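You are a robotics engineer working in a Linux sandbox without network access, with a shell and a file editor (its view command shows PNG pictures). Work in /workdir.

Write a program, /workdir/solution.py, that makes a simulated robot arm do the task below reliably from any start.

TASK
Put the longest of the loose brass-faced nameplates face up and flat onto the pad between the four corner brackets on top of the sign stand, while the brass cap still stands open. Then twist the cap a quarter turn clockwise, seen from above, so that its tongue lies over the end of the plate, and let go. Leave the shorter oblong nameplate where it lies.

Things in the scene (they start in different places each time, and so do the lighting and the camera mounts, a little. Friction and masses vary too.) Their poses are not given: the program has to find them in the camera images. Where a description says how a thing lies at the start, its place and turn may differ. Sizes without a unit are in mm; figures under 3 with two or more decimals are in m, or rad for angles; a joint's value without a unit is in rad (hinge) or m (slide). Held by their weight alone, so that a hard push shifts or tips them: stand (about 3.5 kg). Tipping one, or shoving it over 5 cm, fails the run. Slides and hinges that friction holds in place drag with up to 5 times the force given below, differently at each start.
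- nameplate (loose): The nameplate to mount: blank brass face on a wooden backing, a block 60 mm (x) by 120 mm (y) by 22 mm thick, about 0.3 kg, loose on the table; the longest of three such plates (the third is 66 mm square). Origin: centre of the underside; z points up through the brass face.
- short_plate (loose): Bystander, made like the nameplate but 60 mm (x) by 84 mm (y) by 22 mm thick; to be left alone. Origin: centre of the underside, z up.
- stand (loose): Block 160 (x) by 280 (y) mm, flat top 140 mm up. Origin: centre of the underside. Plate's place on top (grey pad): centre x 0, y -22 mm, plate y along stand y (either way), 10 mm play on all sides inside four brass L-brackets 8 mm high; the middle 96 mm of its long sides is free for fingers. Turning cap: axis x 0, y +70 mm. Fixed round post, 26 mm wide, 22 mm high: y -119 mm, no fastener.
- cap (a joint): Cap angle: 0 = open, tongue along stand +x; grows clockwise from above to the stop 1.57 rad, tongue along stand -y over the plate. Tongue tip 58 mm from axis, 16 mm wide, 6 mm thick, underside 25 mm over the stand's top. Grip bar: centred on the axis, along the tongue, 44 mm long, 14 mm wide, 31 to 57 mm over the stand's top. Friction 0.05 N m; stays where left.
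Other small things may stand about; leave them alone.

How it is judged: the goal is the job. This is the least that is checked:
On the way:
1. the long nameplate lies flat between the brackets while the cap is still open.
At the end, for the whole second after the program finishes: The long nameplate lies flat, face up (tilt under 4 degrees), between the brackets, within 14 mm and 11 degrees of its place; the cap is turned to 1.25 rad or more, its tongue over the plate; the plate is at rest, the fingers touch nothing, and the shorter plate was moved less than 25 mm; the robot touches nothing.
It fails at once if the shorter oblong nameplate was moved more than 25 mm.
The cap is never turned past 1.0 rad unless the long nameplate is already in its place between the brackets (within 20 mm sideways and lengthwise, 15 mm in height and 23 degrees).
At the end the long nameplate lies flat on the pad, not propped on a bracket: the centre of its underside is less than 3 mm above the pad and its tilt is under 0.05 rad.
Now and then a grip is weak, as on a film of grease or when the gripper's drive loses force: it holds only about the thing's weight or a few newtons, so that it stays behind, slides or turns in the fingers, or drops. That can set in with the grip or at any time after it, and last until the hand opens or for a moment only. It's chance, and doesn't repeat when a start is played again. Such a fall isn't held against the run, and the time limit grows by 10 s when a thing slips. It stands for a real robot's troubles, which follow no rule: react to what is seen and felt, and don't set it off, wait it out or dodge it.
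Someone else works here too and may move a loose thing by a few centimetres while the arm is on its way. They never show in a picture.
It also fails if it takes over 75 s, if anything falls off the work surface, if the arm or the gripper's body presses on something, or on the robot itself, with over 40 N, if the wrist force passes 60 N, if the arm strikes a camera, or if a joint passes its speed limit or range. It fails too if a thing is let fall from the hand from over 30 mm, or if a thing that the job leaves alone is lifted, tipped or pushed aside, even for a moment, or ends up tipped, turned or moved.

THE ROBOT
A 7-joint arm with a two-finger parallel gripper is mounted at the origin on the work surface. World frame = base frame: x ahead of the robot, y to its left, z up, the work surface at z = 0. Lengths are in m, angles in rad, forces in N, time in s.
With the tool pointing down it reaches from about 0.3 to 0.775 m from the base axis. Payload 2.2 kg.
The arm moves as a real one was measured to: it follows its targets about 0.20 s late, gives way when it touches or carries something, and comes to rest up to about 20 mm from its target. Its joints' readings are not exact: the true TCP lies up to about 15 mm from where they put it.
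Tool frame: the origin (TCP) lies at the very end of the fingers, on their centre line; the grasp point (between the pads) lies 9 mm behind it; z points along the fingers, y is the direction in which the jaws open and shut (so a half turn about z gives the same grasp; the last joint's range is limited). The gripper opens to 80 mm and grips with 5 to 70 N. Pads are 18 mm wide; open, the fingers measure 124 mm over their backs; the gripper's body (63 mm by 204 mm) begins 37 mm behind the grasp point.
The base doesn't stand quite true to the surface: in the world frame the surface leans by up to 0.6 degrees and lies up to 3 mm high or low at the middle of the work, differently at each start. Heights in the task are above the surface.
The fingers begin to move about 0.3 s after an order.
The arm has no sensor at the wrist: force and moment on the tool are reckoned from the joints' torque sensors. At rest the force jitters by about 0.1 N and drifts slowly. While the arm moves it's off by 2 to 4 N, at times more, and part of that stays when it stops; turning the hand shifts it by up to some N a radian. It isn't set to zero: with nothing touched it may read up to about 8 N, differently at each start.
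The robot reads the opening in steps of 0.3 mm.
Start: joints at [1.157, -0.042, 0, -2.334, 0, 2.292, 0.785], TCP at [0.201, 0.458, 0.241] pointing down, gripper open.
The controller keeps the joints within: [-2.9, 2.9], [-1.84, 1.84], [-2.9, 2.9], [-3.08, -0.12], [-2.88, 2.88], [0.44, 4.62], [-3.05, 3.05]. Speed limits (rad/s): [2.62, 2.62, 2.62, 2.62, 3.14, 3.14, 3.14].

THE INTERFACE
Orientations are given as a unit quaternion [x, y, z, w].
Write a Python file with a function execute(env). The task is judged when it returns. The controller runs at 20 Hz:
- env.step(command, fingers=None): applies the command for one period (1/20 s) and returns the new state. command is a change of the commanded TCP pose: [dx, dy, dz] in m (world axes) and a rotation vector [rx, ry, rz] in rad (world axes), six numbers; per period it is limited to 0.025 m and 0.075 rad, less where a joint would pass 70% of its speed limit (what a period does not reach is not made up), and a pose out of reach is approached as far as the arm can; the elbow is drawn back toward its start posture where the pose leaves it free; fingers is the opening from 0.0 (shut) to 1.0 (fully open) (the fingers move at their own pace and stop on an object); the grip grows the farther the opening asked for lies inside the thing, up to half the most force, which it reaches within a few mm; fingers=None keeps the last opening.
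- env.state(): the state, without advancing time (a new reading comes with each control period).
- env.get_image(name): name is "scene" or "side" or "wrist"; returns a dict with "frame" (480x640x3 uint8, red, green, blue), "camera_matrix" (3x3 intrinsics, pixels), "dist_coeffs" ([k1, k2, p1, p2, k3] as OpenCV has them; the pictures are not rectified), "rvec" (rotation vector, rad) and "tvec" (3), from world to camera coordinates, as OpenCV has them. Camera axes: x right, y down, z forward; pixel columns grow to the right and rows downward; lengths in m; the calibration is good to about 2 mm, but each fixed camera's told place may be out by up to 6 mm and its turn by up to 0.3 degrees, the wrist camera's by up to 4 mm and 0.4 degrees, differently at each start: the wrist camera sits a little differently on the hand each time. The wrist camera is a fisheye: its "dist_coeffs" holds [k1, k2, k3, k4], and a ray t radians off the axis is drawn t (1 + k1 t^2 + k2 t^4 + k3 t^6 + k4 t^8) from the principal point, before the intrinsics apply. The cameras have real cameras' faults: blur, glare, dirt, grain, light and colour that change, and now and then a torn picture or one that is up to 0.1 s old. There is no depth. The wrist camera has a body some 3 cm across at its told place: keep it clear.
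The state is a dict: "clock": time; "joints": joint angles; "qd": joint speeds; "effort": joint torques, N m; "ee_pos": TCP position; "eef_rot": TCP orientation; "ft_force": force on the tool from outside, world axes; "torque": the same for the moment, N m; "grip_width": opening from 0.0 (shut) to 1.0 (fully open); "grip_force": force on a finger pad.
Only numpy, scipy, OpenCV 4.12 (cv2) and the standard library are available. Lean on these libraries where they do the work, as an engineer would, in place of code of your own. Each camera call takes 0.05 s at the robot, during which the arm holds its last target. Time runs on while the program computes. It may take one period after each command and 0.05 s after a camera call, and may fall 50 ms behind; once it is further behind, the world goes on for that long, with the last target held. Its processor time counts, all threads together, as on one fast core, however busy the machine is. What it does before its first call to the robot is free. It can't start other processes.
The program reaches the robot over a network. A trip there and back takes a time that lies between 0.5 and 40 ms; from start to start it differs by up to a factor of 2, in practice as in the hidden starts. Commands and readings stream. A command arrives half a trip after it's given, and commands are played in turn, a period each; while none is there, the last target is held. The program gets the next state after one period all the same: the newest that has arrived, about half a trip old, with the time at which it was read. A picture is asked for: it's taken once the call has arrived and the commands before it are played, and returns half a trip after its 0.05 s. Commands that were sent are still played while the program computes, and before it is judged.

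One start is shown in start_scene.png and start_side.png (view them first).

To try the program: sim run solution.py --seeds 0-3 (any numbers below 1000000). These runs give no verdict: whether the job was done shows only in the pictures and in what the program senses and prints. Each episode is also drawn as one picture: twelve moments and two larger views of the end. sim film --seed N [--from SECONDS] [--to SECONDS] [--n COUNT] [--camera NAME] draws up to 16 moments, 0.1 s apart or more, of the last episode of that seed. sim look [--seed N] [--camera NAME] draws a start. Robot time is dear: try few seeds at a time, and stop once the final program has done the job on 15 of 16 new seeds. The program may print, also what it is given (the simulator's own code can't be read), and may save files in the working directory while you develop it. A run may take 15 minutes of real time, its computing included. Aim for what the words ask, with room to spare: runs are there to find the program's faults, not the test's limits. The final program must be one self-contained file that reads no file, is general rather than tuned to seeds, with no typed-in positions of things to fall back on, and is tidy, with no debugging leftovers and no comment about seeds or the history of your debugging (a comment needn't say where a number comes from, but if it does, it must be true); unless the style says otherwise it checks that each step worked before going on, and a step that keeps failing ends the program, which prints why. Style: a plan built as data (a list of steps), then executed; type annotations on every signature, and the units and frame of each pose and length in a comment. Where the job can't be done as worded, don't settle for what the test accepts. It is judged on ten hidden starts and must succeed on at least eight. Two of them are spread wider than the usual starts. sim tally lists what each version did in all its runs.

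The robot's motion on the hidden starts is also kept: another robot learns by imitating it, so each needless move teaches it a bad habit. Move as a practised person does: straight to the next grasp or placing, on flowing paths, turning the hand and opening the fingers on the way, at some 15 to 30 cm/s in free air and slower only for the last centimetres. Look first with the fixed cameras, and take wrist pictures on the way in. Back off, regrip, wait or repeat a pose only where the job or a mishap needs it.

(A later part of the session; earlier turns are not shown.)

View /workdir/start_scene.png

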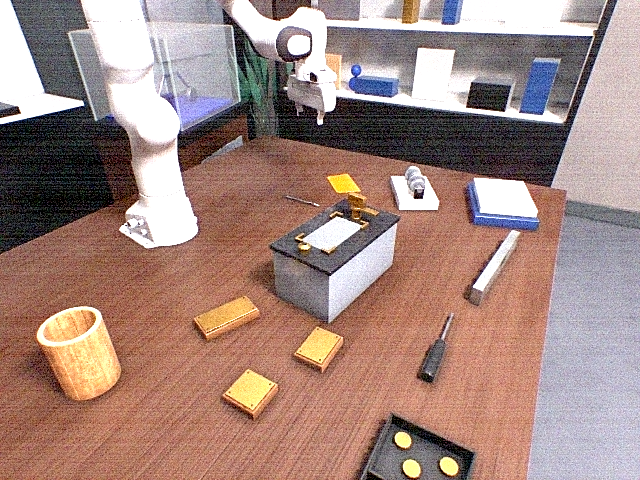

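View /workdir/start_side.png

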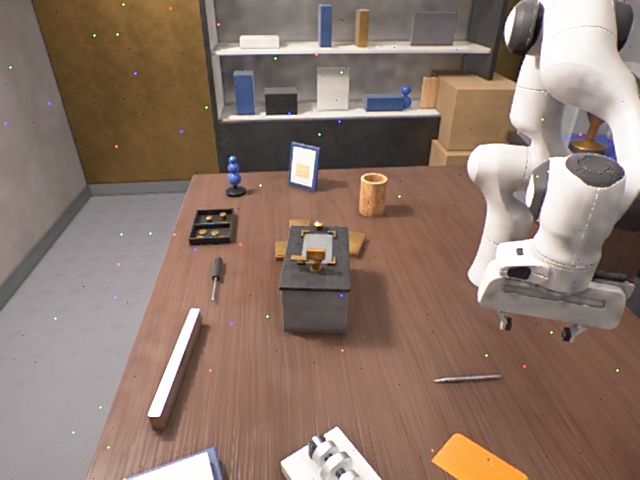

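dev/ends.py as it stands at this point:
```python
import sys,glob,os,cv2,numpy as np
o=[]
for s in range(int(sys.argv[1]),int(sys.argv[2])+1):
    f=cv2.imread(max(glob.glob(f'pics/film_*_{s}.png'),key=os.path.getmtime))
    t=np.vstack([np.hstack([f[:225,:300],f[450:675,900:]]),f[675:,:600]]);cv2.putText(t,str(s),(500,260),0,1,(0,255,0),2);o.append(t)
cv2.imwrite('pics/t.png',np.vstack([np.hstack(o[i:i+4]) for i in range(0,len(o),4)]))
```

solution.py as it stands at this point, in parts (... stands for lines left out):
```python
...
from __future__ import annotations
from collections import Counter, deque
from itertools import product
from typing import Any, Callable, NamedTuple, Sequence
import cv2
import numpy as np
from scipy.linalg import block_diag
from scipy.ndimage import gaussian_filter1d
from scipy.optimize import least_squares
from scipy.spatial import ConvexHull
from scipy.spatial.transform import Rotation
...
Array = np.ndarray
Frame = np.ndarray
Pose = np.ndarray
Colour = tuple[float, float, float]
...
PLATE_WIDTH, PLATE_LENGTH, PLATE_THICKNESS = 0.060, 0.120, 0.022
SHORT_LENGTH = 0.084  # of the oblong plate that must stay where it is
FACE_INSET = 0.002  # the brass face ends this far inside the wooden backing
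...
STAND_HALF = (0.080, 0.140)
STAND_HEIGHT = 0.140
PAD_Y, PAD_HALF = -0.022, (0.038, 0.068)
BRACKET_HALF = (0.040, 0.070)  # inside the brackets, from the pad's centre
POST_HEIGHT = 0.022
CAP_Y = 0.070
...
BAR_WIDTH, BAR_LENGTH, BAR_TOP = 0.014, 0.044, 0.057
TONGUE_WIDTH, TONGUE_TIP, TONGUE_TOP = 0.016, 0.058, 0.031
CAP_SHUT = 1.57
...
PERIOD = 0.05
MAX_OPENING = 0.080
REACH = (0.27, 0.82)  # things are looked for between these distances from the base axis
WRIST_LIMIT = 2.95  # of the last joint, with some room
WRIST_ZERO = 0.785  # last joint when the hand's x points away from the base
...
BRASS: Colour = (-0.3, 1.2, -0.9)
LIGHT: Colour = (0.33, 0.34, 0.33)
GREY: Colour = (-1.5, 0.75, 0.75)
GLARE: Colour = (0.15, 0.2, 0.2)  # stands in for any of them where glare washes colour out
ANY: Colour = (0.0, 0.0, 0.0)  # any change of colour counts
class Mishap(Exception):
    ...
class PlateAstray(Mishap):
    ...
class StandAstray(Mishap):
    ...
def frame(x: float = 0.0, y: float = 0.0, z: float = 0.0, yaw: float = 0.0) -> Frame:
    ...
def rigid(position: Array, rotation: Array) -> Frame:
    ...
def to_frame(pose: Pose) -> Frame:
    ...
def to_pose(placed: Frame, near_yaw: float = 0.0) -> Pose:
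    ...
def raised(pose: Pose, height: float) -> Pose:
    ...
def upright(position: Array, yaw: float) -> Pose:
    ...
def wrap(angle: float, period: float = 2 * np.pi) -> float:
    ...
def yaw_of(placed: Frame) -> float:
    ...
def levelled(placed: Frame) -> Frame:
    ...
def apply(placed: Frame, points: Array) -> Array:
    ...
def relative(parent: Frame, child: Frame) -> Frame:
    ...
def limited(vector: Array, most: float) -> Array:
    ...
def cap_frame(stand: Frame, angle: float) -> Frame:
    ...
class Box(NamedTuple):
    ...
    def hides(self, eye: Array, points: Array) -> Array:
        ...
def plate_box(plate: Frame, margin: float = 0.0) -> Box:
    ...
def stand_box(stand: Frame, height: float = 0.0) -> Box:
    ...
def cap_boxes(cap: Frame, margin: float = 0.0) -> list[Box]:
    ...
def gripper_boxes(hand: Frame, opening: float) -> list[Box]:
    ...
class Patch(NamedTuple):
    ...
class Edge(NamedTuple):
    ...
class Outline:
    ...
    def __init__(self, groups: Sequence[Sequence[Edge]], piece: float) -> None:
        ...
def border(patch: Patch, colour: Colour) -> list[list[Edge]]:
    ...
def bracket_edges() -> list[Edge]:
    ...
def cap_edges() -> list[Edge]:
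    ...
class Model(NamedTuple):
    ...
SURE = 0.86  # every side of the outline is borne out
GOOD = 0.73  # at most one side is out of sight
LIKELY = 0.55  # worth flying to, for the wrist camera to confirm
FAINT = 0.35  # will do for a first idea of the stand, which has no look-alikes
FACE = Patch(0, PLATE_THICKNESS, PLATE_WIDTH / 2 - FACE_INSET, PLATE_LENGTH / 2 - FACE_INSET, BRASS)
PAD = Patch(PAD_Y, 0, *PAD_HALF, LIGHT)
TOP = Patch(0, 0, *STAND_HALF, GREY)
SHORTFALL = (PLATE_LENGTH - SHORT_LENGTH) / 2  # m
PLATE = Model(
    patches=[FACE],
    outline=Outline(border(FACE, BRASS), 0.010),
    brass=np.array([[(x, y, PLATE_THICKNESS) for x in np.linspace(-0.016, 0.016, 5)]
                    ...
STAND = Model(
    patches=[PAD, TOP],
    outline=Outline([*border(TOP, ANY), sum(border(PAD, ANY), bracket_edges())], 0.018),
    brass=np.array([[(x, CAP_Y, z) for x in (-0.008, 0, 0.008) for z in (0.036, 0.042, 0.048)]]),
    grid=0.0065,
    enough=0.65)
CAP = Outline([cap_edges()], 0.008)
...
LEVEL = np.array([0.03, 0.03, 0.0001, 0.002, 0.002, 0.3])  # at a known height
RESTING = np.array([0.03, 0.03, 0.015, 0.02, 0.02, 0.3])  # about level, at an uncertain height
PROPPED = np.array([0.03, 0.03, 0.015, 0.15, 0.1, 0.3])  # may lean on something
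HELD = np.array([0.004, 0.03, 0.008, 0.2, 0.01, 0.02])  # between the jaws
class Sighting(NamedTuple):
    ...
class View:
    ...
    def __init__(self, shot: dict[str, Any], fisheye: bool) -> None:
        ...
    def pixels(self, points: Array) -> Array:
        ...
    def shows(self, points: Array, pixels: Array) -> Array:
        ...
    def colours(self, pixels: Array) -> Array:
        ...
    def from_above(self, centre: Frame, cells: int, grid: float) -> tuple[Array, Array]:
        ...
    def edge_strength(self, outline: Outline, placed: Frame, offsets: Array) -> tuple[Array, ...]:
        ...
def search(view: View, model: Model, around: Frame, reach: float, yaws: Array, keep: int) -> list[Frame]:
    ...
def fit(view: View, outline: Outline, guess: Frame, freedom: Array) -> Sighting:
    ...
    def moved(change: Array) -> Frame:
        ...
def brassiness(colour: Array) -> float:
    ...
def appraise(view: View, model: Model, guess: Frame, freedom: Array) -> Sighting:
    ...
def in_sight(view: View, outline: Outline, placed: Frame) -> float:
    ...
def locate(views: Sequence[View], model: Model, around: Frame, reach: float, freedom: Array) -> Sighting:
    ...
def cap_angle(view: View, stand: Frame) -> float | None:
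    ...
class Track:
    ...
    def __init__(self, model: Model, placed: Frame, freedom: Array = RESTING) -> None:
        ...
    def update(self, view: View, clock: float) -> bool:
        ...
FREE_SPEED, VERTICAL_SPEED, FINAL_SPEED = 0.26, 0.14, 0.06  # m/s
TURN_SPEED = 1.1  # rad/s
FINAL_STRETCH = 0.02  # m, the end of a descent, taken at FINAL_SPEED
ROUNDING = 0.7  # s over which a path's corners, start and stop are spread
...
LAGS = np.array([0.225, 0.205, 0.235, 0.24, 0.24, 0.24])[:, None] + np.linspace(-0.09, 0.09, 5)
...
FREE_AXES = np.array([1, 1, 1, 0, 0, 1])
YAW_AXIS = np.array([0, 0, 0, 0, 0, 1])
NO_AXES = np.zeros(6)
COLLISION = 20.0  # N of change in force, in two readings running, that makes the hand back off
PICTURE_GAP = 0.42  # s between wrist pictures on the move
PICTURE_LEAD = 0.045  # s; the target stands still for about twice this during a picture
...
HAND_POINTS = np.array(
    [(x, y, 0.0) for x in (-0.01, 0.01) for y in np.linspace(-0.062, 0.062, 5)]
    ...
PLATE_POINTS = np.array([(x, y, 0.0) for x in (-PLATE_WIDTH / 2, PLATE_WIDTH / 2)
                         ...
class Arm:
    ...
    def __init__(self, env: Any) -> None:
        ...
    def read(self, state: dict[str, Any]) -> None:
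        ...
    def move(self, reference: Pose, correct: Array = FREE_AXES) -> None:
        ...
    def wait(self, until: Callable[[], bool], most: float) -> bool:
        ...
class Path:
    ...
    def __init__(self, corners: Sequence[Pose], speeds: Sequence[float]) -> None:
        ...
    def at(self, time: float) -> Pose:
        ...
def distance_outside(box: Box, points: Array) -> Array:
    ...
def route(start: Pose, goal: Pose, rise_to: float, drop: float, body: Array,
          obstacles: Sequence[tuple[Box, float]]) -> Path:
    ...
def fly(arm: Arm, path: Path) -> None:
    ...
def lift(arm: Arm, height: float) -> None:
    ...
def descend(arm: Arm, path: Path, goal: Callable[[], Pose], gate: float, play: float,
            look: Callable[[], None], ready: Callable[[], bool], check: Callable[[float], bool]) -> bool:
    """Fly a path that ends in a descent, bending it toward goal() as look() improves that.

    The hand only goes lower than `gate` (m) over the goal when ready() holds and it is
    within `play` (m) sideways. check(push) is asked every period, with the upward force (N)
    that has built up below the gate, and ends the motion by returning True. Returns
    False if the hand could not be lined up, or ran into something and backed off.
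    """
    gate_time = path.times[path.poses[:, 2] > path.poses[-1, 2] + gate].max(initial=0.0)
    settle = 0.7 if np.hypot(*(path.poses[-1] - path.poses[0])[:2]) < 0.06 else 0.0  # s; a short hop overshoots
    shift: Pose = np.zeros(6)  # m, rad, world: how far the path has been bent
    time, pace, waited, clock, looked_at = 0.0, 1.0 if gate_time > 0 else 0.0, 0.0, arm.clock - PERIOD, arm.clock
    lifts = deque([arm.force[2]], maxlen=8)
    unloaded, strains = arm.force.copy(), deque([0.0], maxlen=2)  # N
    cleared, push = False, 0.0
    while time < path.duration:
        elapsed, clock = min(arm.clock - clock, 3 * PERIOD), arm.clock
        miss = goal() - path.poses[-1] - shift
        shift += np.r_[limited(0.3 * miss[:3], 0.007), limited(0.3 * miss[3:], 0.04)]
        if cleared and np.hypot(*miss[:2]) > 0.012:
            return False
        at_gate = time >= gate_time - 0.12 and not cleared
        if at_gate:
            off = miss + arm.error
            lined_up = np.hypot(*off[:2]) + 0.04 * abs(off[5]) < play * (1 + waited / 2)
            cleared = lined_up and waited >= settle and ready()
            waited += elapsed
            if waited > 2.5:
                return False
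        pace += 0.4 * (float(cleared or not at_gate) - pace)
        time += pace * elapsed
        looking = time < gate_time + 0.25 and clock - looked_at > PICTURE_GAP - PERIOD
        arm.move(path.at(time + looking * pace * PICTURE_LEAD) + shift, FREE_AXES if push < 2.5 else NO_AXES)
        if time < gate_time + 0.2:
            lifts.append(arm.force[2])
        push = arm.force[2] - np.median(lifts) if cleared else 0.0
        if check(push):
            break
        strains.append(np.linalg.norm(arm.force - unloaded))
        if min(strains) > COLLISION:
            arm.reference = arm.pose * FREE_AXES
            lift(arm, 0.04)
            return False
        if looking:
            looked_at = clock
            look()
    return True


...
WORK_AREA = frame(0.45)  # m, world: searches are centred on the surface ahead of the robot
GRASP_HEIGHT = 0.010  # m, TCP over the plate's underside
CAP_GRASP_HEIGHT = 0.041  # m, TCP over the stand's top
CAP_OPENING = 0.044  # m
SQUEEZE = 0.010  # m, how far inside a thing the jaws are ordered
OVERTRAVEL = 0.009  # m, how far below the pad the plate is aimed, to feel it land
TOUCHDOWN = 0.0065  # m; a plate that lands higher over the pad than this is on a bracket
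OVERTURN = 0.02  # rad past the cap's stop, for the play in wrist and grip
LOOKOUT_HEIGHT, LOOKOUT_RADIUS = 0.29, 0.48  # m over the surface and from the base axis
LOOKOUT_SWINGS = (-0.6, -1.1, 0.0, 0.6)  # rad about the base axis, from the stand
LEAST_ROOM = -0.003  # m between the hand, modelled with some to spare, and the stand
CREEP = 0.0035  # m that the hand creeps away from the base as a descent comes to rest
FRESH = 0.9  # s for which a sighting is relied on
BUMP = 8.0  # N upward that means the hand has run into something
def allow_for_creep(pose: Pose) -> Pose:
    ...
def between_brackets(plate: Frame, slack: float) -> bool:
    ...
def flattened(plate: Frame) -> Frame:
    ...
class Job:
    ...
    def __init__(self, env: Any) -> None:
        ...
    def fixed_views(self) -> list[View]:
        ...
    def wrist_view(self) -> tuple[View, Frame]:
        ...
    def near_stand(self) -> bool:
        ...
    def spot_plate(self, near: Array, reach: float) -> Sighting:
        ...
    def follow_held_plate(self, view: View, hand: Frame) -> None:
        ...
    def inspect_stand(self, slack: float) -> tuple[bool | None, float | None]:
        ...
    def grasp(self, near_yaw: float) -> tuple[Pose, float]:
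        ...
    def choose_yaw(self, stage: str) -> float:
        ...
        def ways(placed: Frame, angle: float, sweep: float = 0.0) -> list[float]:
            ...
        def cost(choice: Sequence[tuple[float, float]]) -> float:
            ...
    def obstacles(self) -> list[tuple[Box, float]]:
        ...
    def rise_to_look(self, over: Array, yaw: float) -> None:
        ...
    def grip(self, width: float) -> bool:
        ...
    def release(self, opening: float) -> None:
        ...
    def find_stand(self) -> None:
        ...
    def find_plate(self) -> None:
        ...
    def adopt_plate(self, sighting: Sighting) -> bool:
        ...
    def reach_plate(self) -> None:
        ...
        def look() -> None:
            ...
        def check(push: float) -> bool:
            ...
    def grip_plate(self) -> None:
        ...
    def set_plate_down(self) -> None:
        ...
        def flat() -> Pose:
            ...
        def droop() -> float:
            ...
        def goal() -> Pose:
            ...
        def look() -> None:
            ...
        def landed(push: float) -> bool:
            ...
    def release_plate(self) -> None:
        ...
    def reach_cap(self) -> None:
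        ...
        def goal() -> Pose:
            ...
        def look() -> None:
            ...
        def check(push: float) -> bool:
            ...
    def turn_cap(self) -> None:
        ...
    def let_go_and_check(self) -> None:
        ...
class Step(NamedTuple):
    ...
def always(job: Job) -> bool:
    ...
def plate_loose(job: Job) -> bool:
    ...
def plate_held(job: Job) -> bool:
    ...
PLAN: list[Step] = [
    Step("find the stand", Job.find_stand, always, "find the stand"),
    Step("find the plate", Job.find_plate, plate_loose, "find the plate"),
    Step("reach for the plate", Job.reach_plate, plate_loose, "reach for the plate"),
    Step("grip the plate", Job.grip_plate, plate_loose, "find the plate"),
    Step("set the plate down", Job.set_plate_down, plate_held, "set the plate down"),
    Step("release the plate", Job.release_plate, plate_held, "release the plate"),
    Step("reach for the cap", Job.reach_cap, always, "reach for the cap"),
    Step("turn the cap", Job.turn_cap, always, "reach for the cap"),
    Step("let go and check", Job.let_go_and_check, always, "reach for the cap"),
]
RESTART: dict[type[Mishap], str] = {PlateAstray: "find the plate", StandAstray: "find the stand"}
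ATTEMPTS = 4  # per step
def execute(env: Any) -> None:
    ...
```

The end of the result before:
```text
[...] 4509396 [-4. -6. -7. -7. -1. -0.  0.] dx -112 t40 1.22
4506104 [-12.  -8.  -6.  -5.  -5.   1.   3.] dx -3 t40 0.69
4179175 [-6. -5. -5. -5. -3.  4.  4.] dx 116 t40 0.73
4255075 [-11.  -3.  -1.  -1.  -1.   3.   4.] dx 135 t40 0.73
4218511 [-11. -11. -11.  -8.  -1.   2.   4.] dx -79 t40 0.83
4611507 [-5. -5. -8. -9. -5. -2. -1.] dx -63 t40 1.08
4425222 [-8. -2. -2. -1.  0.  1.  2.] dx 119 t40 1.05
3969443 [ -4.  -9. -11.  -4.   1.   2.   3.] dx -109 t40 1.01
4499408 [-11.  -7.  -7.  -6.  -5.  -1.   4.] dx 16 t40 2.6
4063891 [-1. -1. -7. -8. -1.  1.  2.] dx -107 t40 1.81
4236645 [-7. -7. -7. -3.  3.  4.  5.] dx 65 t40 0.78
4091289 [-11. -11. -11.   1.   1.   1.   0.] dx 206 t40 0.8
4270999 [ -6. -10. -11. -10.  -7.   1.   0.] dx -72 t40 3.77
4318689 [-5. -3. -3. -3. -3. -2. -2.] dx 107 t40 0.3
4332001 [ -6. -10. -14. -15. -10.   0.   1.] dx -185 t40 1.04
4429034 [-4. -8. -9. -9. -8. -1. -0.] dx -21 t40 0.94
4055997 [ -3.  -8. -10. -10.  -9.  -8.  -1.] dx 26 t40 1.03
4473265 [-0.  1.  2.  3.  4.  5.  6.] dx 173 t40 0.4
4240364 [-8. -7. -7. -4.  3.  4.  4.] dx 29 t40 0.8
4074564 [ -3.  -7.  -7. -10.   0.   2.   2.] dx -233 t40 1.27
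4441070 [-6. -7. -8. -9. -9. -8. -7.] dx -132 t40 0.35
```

```bash
cd /workdir && sed -i 's|off = miss + arm.error$|off = abs(arm.error) + abs(miss) / 2|' solution.py && grep -n "off = " solution.py; md5sum solution.py; sim run solution.py --seeds 300-303 | grep -v "drawn\|printed" | sed 's/peaks (forces.*limit)://'; python3 dev/ends.py 300 303
```

View /workdir/pics/t.png

```text
754:            off = abs(arm.error) + abs(miss) / 2
35f7d049ffc9acda9c8cfe73fb10f1e6  solution.py
seed 300: ran (16.6 s, 0.17 s of it while the program computed)
   {'wrist_N': 4.68, 'joint_speed': 0.47}; upsets: ['nameplate was moved 15 mm at 3.4 s']
    Done at 15.2 s: plate between the brackets, cap at 1.57 rad.
seed 301: ran (17.21 s, 0.23 s of it while the program computed)
   {'wrist_N': 8.66, 'joint_speed': 0.39}; upsets: ['nameplate was moved 23 mm at 3.1 s']
    Done at 15.8 s: plate between the brackets, cap at 1.57 rad.
seed 302: ran (17.26 s, 0.33 s of it while the program computed)
   {'wrist_N': 5.24, 'joint_speed': 0.58}; upsets: ['nameplate was moved 35 mm at 3.4 s']
    Done at 15.8 s: plate between the brackets, cap at 1.56 rad.
seed 303: ran (16.66 s, 0.18 s of it while the program computed)
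   {'wrist_N': 12.93, 'joint_speed': 0.61}
    Done at 15.2 s: plate between the brackets, cap at 1.56 rad.
4 run
```

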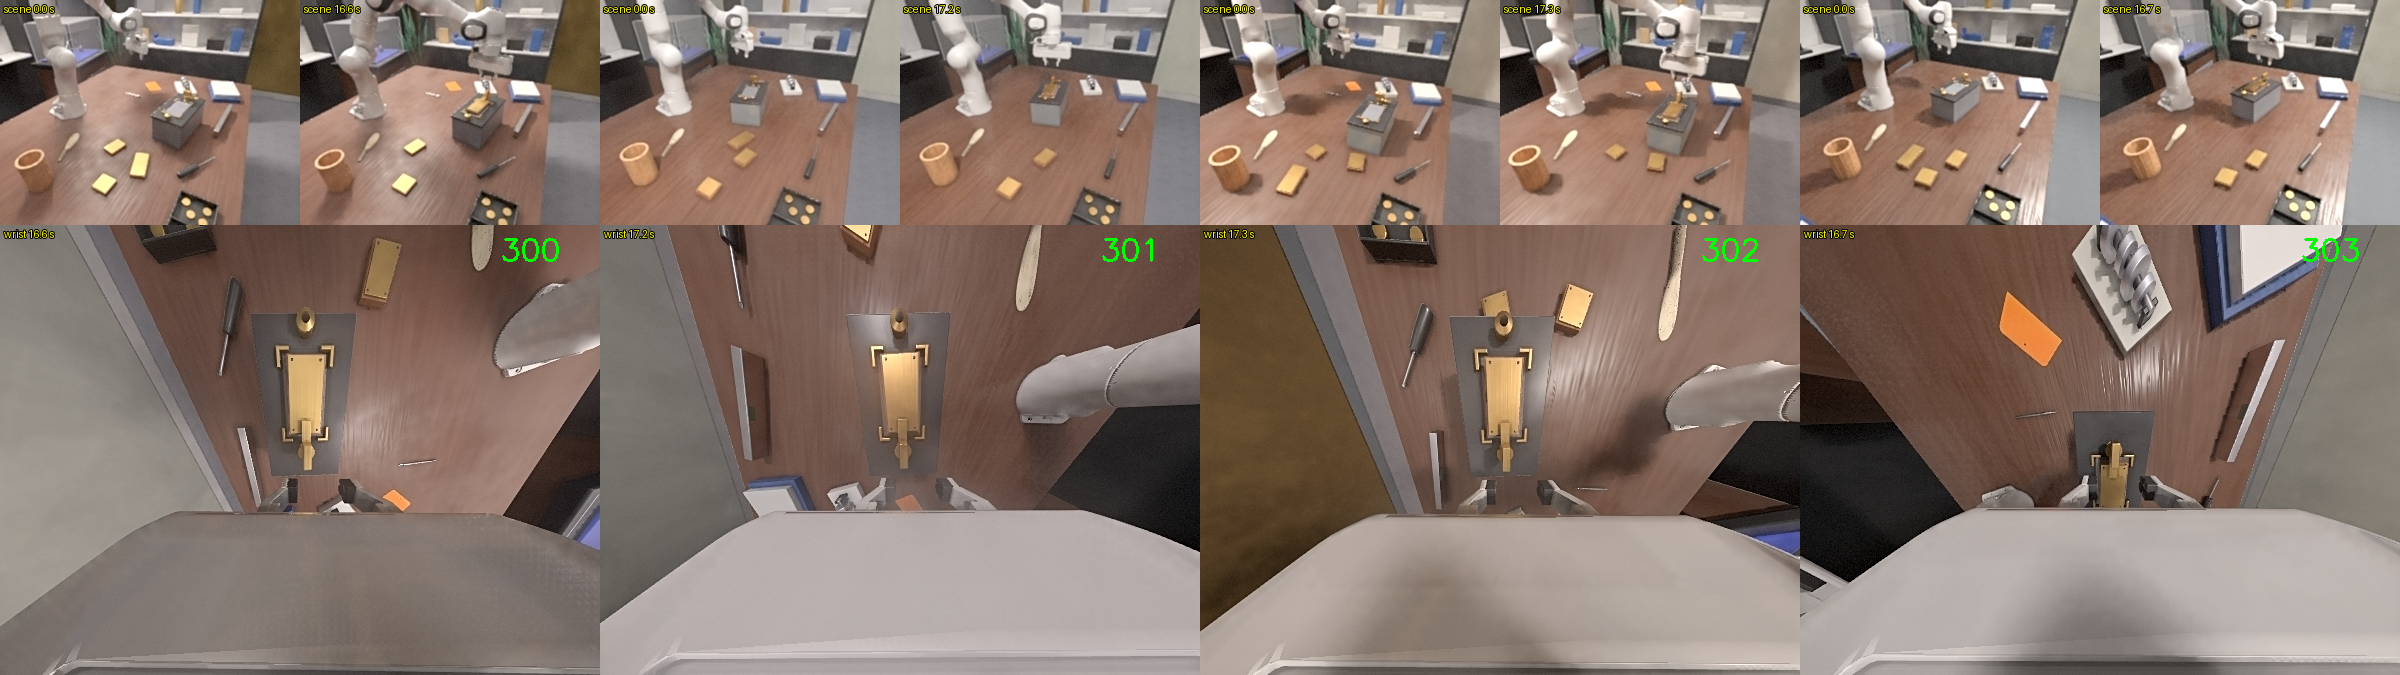

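```bash
cd /workdir && sim run solution.py --seeds 304-307 | grep -v "drawn\|printed" | sed 's/peaks (forces.*limit)://'; python3 dev/ends.py 304 307
```

View /workdir/pics/t.png

```text
seed 304: ran (18.37 s, 0.2 s of it while the program computed)
   {'wrist_N': 9.56, 'joint_speed': 0.49}
    Done at 17.0 s: plate between the brackets, cap at 1.56 rad.
seed 305: ran (18.07 s, 0.26 s of it while the program computed)
   {'wrist_N': 9.02, 'joint_speed': 0.48}; upsets: ['nameplate was moved 32 mm at 3.7 s']
    Done at 16.7 s: plate between the brackets, cap at 1.56 rad.
seed 306: ran (17.18 s, 0.31 s of it while the program computed)
   {'wrist_N': 8.6, 'joint_speed': 0.49}; upsets: ['nameplate was moved 31 mm at 2.8 s']
    Done at 15.8 s: plate between the brackets, cap at 1.56 rad.
seed 307: ran (21.47 s, 0.42 s of it while the program computed)
   {'wrist_N': 18.02, 'joint_speed': 0.46}
    5.8 s, reach for the plate: a finger landed on something
    Done at 20.1 s: plate between the brackets, cap at 1.56 rad.
4 run
```

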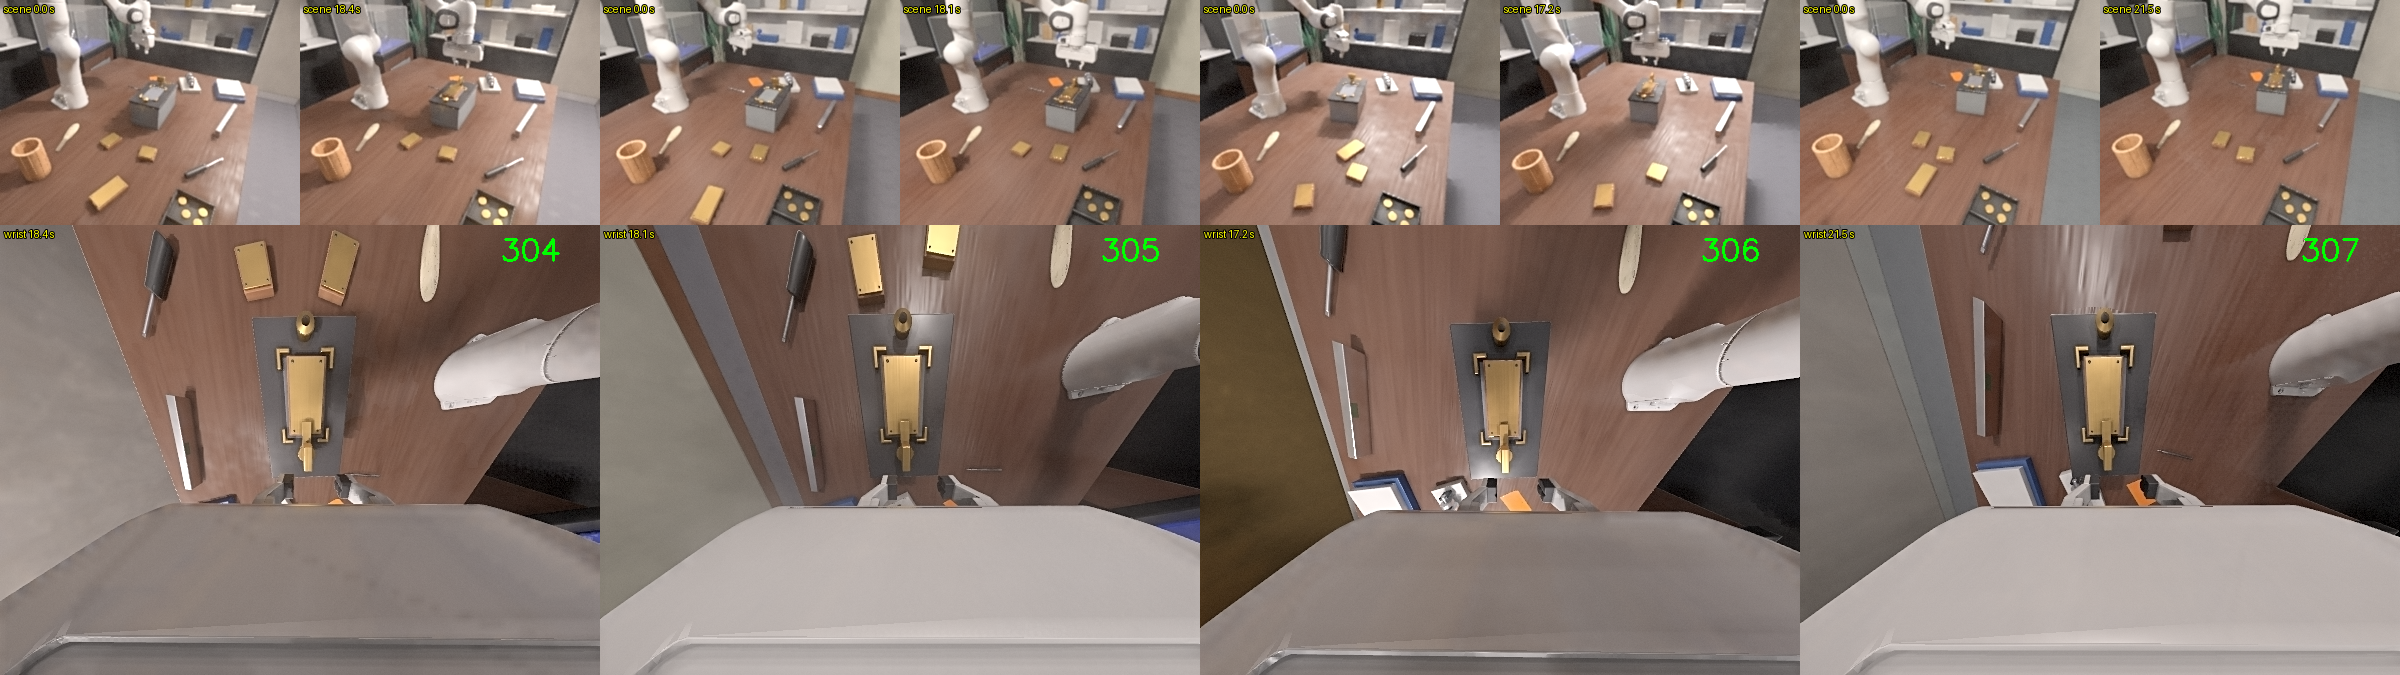

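```bash
cd /workdir && sim film --seed 307 --from 4.0 --to 5.6 --n 12 --camera wrist | tail -2; sim run solution.py --seeds 308-311 | grep -v "drawn\|printed" | sed 's/peaks (forces.*limit)://'; python3 dev/ends.py 308 311; ls -t pics | head -8
```

View /workdir/pics/t.png

```text
picture: /workdir/pics/part_0_307.png
seed 308: ran (16.35 s, 0.38 s of it while the program computed)
   {'wrist_N': 7.07, 'joint_speed': 0.62}; upsets: ['nameplate was moved 21 mm at 3.0 s']
    Done at 14.9 s: plate between the brackets, cap at 1.56 rad.
seed 309: ran (17.81 s, 0.18 s of it while the program computed)
   {'wrist_N': 9.12, 'joint_speed': 0.48}
    Done at 16.4 s: plate between the brackets, cap at 1.56 rad.
seed 310: ran (17.88 s, 0.2 s of it while the program computed)
   {'wrist_N': 5.48, 'joint_speed': 0.51}
    Done at 16.5 s: plate between the brackets, cap at 1.57 rad.
seed 311: ran (16.58 s, 0.2 s of it while the program computed)
   {'wrist_N': 11.35, 'joint_speed': 0.49}
    Done at 15.2 s: plate between the brackets, cap at 1.56 rad.
4 run
t.png
film_113_311.png
film_113_310.png
film_113_309.png
film_113_308.png
part_0_307.png
film_109_307.png
film_109_306.png
```

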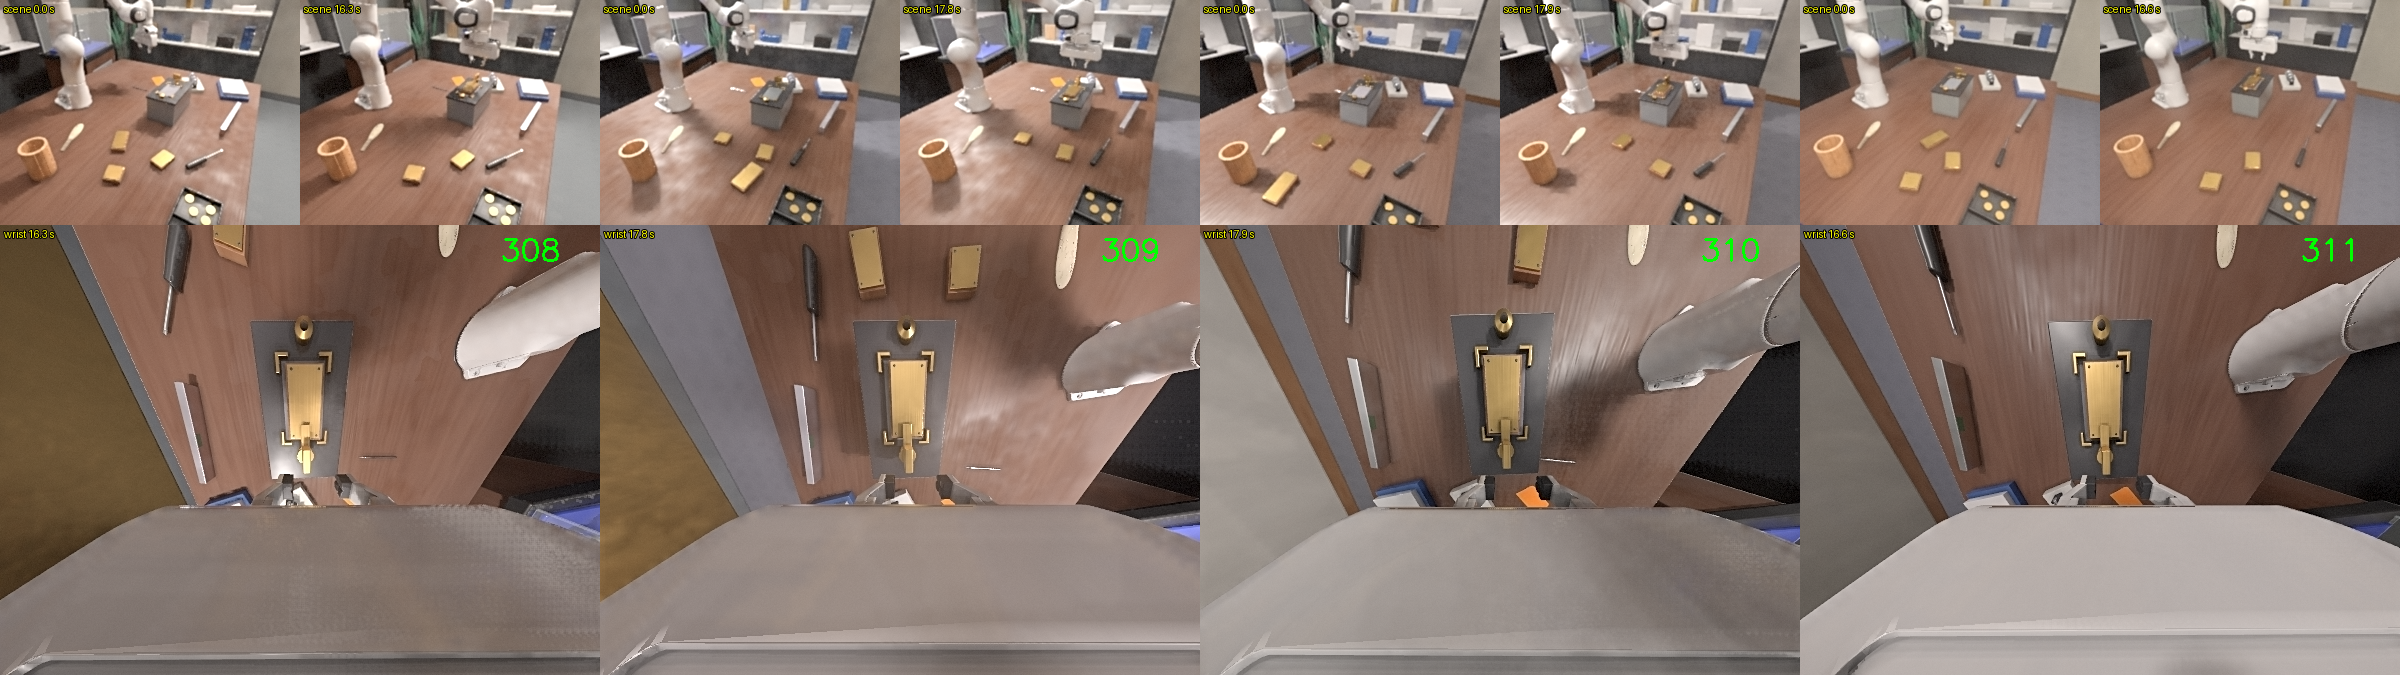

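View /workdir/pics/part_0_307.png

```bash
cd /workdir && sim run solution.py --seeds 312-315 | grep -v "drawn\|printed" | sed 's/peaks (forces.*limit)://'; python3 dev/ends.py 312 315; sim tally; md5sum solution.py
```

View /workdir/pics/t.png

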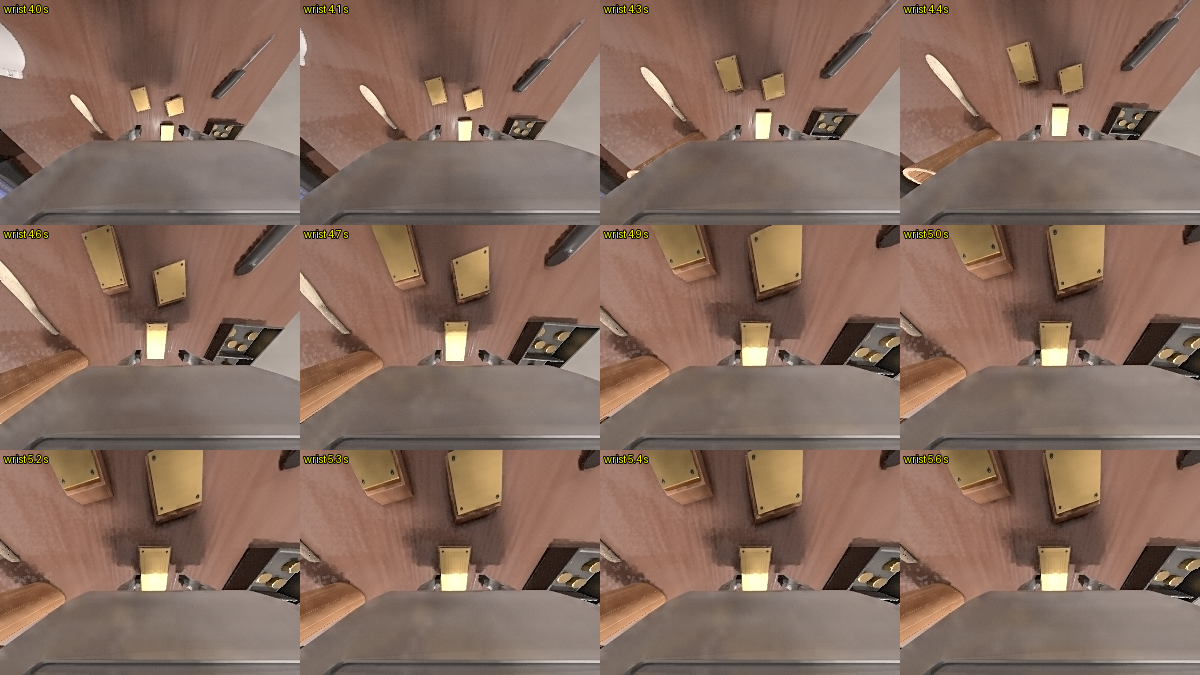

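```text
seed 312: ran (17.82 s, 0.17 s of it while the program computed)
   {'wrist_N': 9.85, 'joint_speed': 0.57}; upsets: ['nameplate was moved 31 mm at 3.7 s']
    Done at 16.4 s: plate between the brackets, cap at 1.57 rad.
seed 313: ran (16.51 s, 0.32 s of it while the program computed)
   {'wrist_N': 8.53, 'joint_speed': 0.56}; upsets: ['nameplate was moved 16 mm at 2.8 s']
    Done at 15.1 s: plate between the brackets, cap at 1.56 rad.
seed 314: ran (19.1 s, 0.62 s of it while the program computed)
   {'wrist_N': 3.38, 'joint_speed': 0.41}; upsets: ['nameplate was moved 18 mm at 4.1 s']
    5.0 s, reach for the plate: the long plate is not where it was seen
    10.1 s, reach for the plate: the long plate is not where it was seen
    12.6 s, reach for the plate: the long plate is not where it was seen
    17.7 s, reach for the plate: the long plate is not where it was seen
    Giving up: 'reach for the plate' failed 4 times.
seed 315: ran (16.45 s, 0.36 s of it while the program computed)
   {'wrist_N': 6.63, 'joint_speed': 0.46}
    Done at 15.0 s: plate between the brackets, cap at 1.56 rad.
4 run
version 1, dev/grab.py: 1 runs, on seeds 0; peak wrist force 0 N, highest fall 0 mm, largest shift of a thing to be left alone 0 mm
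version 2, dev/grab.py: 15 runs, on seeds 1-15; peak wrist force 0 N, highest fall 0 mm, largest shift of a thing to be left alone 0 mm
version 3, dev/fly.py: 3 runs, on seeds 0,3,11; peak wrist force 3 N, highest fall 0 mm, largest shift of a thing to be left alone 0 mm
version 4, dev/grab.py: 24 runs, on seeds 16-39; peak wrist force 0 N, highest fall 0 mm, largest shift of a thing to be left alone 0 mm
version 5, dev/wrap.py: 9 runs, on seeds 0-8; peak wrist force 20 N, highest fall 1 mm, largest shift of a thing to be left alone 0 mm
version 6, dev/wrap.py: 20 runs, on seeds 0-1,4,7,9-24; peak wrist force 16 N, highest fall 1 mm, largest shift of a thing to be left alone 0 mm
version 7, dev/wrap.py: 3 runs, on seeds 21,25-26; peak wrist force 13 N, highest fall 76 mm, largest shift of a thing to be left alone 1 mm
version 8, dev/wrap.py: 14 runs, on seeds 22,27-33,107,200,202; peak wrist force 36 N, highest fall 85 mm, largest shift of a thing to be left alone 8 mm
version 9, solution.py: 8 runs, on seeds 100-107; peak wrist force 15 N, highest fall 0 mm, largest shift of a thing to be left alone 0 mm
version 10, solution.py: 4 runs, on seeds 200-203; peak wrist force 17 N, highest fall 0 mm, largest shift of a thing to be left alone 0 mm
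version 11, solution.py as it stands: 16 runs, on seeds 300-315; peak wrist force 18 N, highest fall 1 mm, largest shift of a thing to be left alone 0 mm
35f7d049ffc9acda9c8cfe73fb10f1e6  solution.py
```

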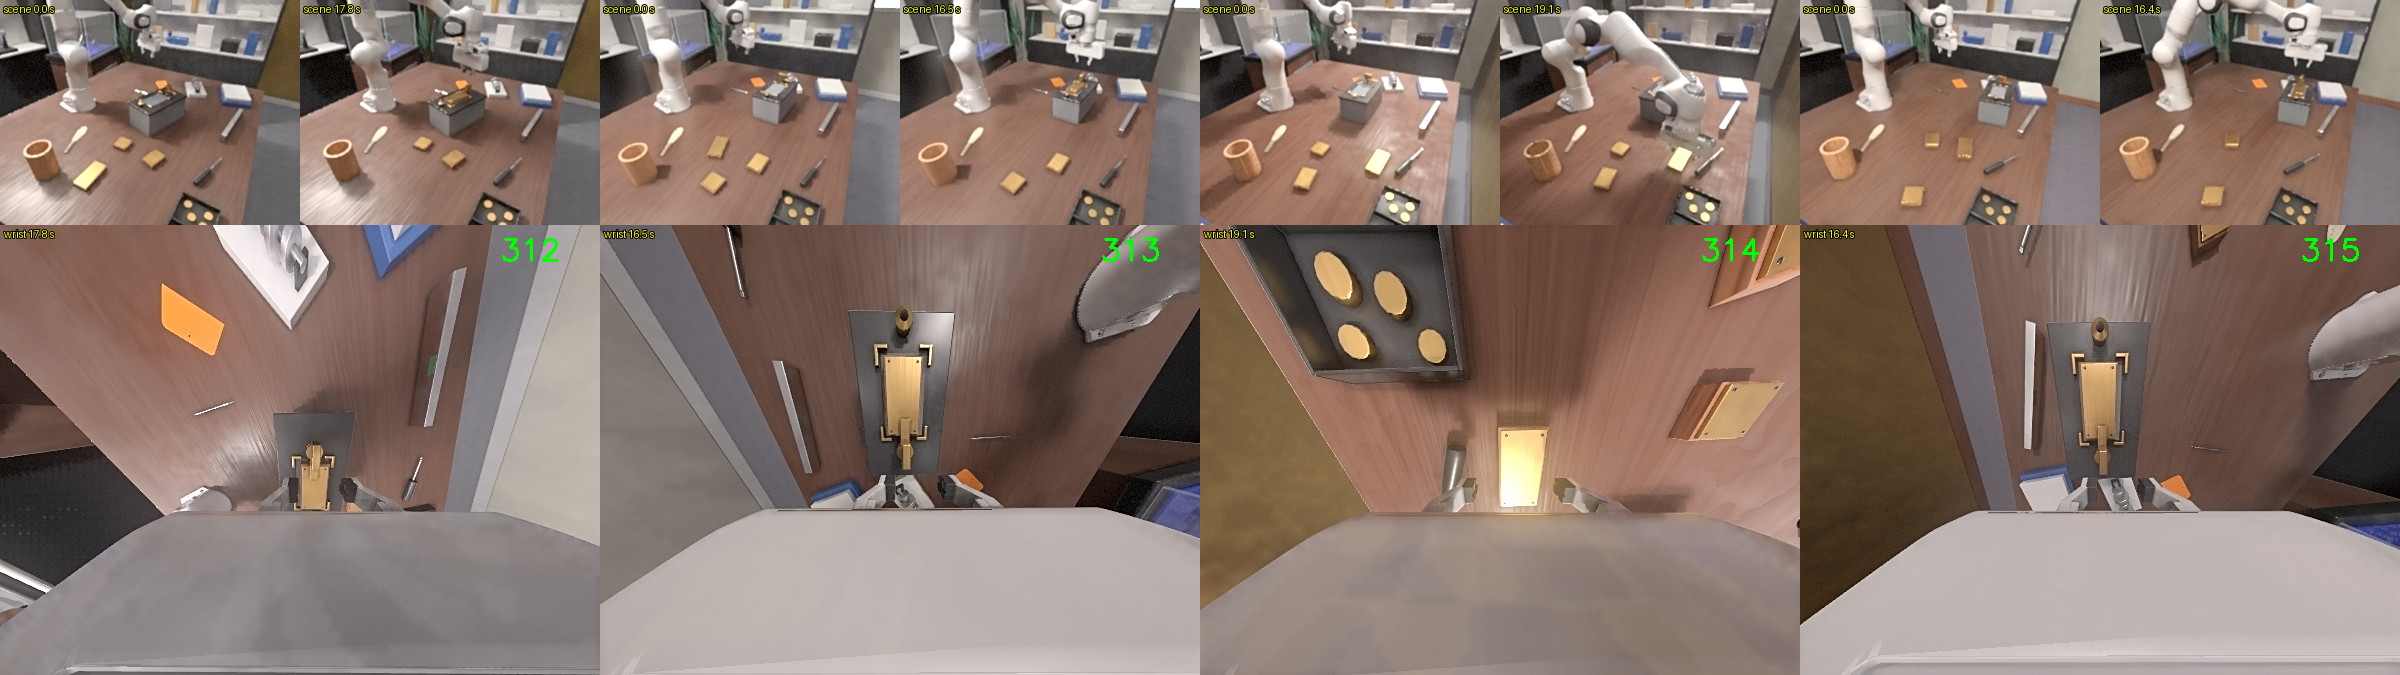

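```bash
cd /workdir && grep -n -i "seed\|debug\|open(\|pickle\|TODO" solution.py; awk 'length>120' solution.py; grep -n "^import\|^from\|print(" solution.py; python3 -c "
import ast
t=ast.parse(open('solution.py').read())
print([n.name for n in ast.walk(t) if isinstance(n,ast.FunctionDef) and (n.returns is None or any(a.annotation is None and a.arg!='self' for a in n.args.args))])"; md5sum solution.py
```

```text
9:from __future__ import annotations
11:from collections import Counter, deque
12:from itertools import product
13:from typing import Any, Callable, NamedTuple, Sequence
15:import cv2
16:import numpy as np
17:from scipy.linalg import block_diag
18:from scipy.ndimage import gaussian_filter1d
19:from scipy.optimize import least_squares
20:from scipy.spatial import ConvexHull
21:from scipy.spatial.transform import Rotation
1273:            print(f"{job.arm.clock:.1f} s, {step.name}: {mishap}")
1275:                print(f"Giving up: '{step.name}' failed {ATTEMPTS} times.")
1278:    print(f"Done at {job.arm.clock:.1f} s: plate between the brackets, cap at {job.cap_angle:.2f} rad.")
[]
35f7d049ffc9acda9c8cfe73fb10f1e6  solution.py
```

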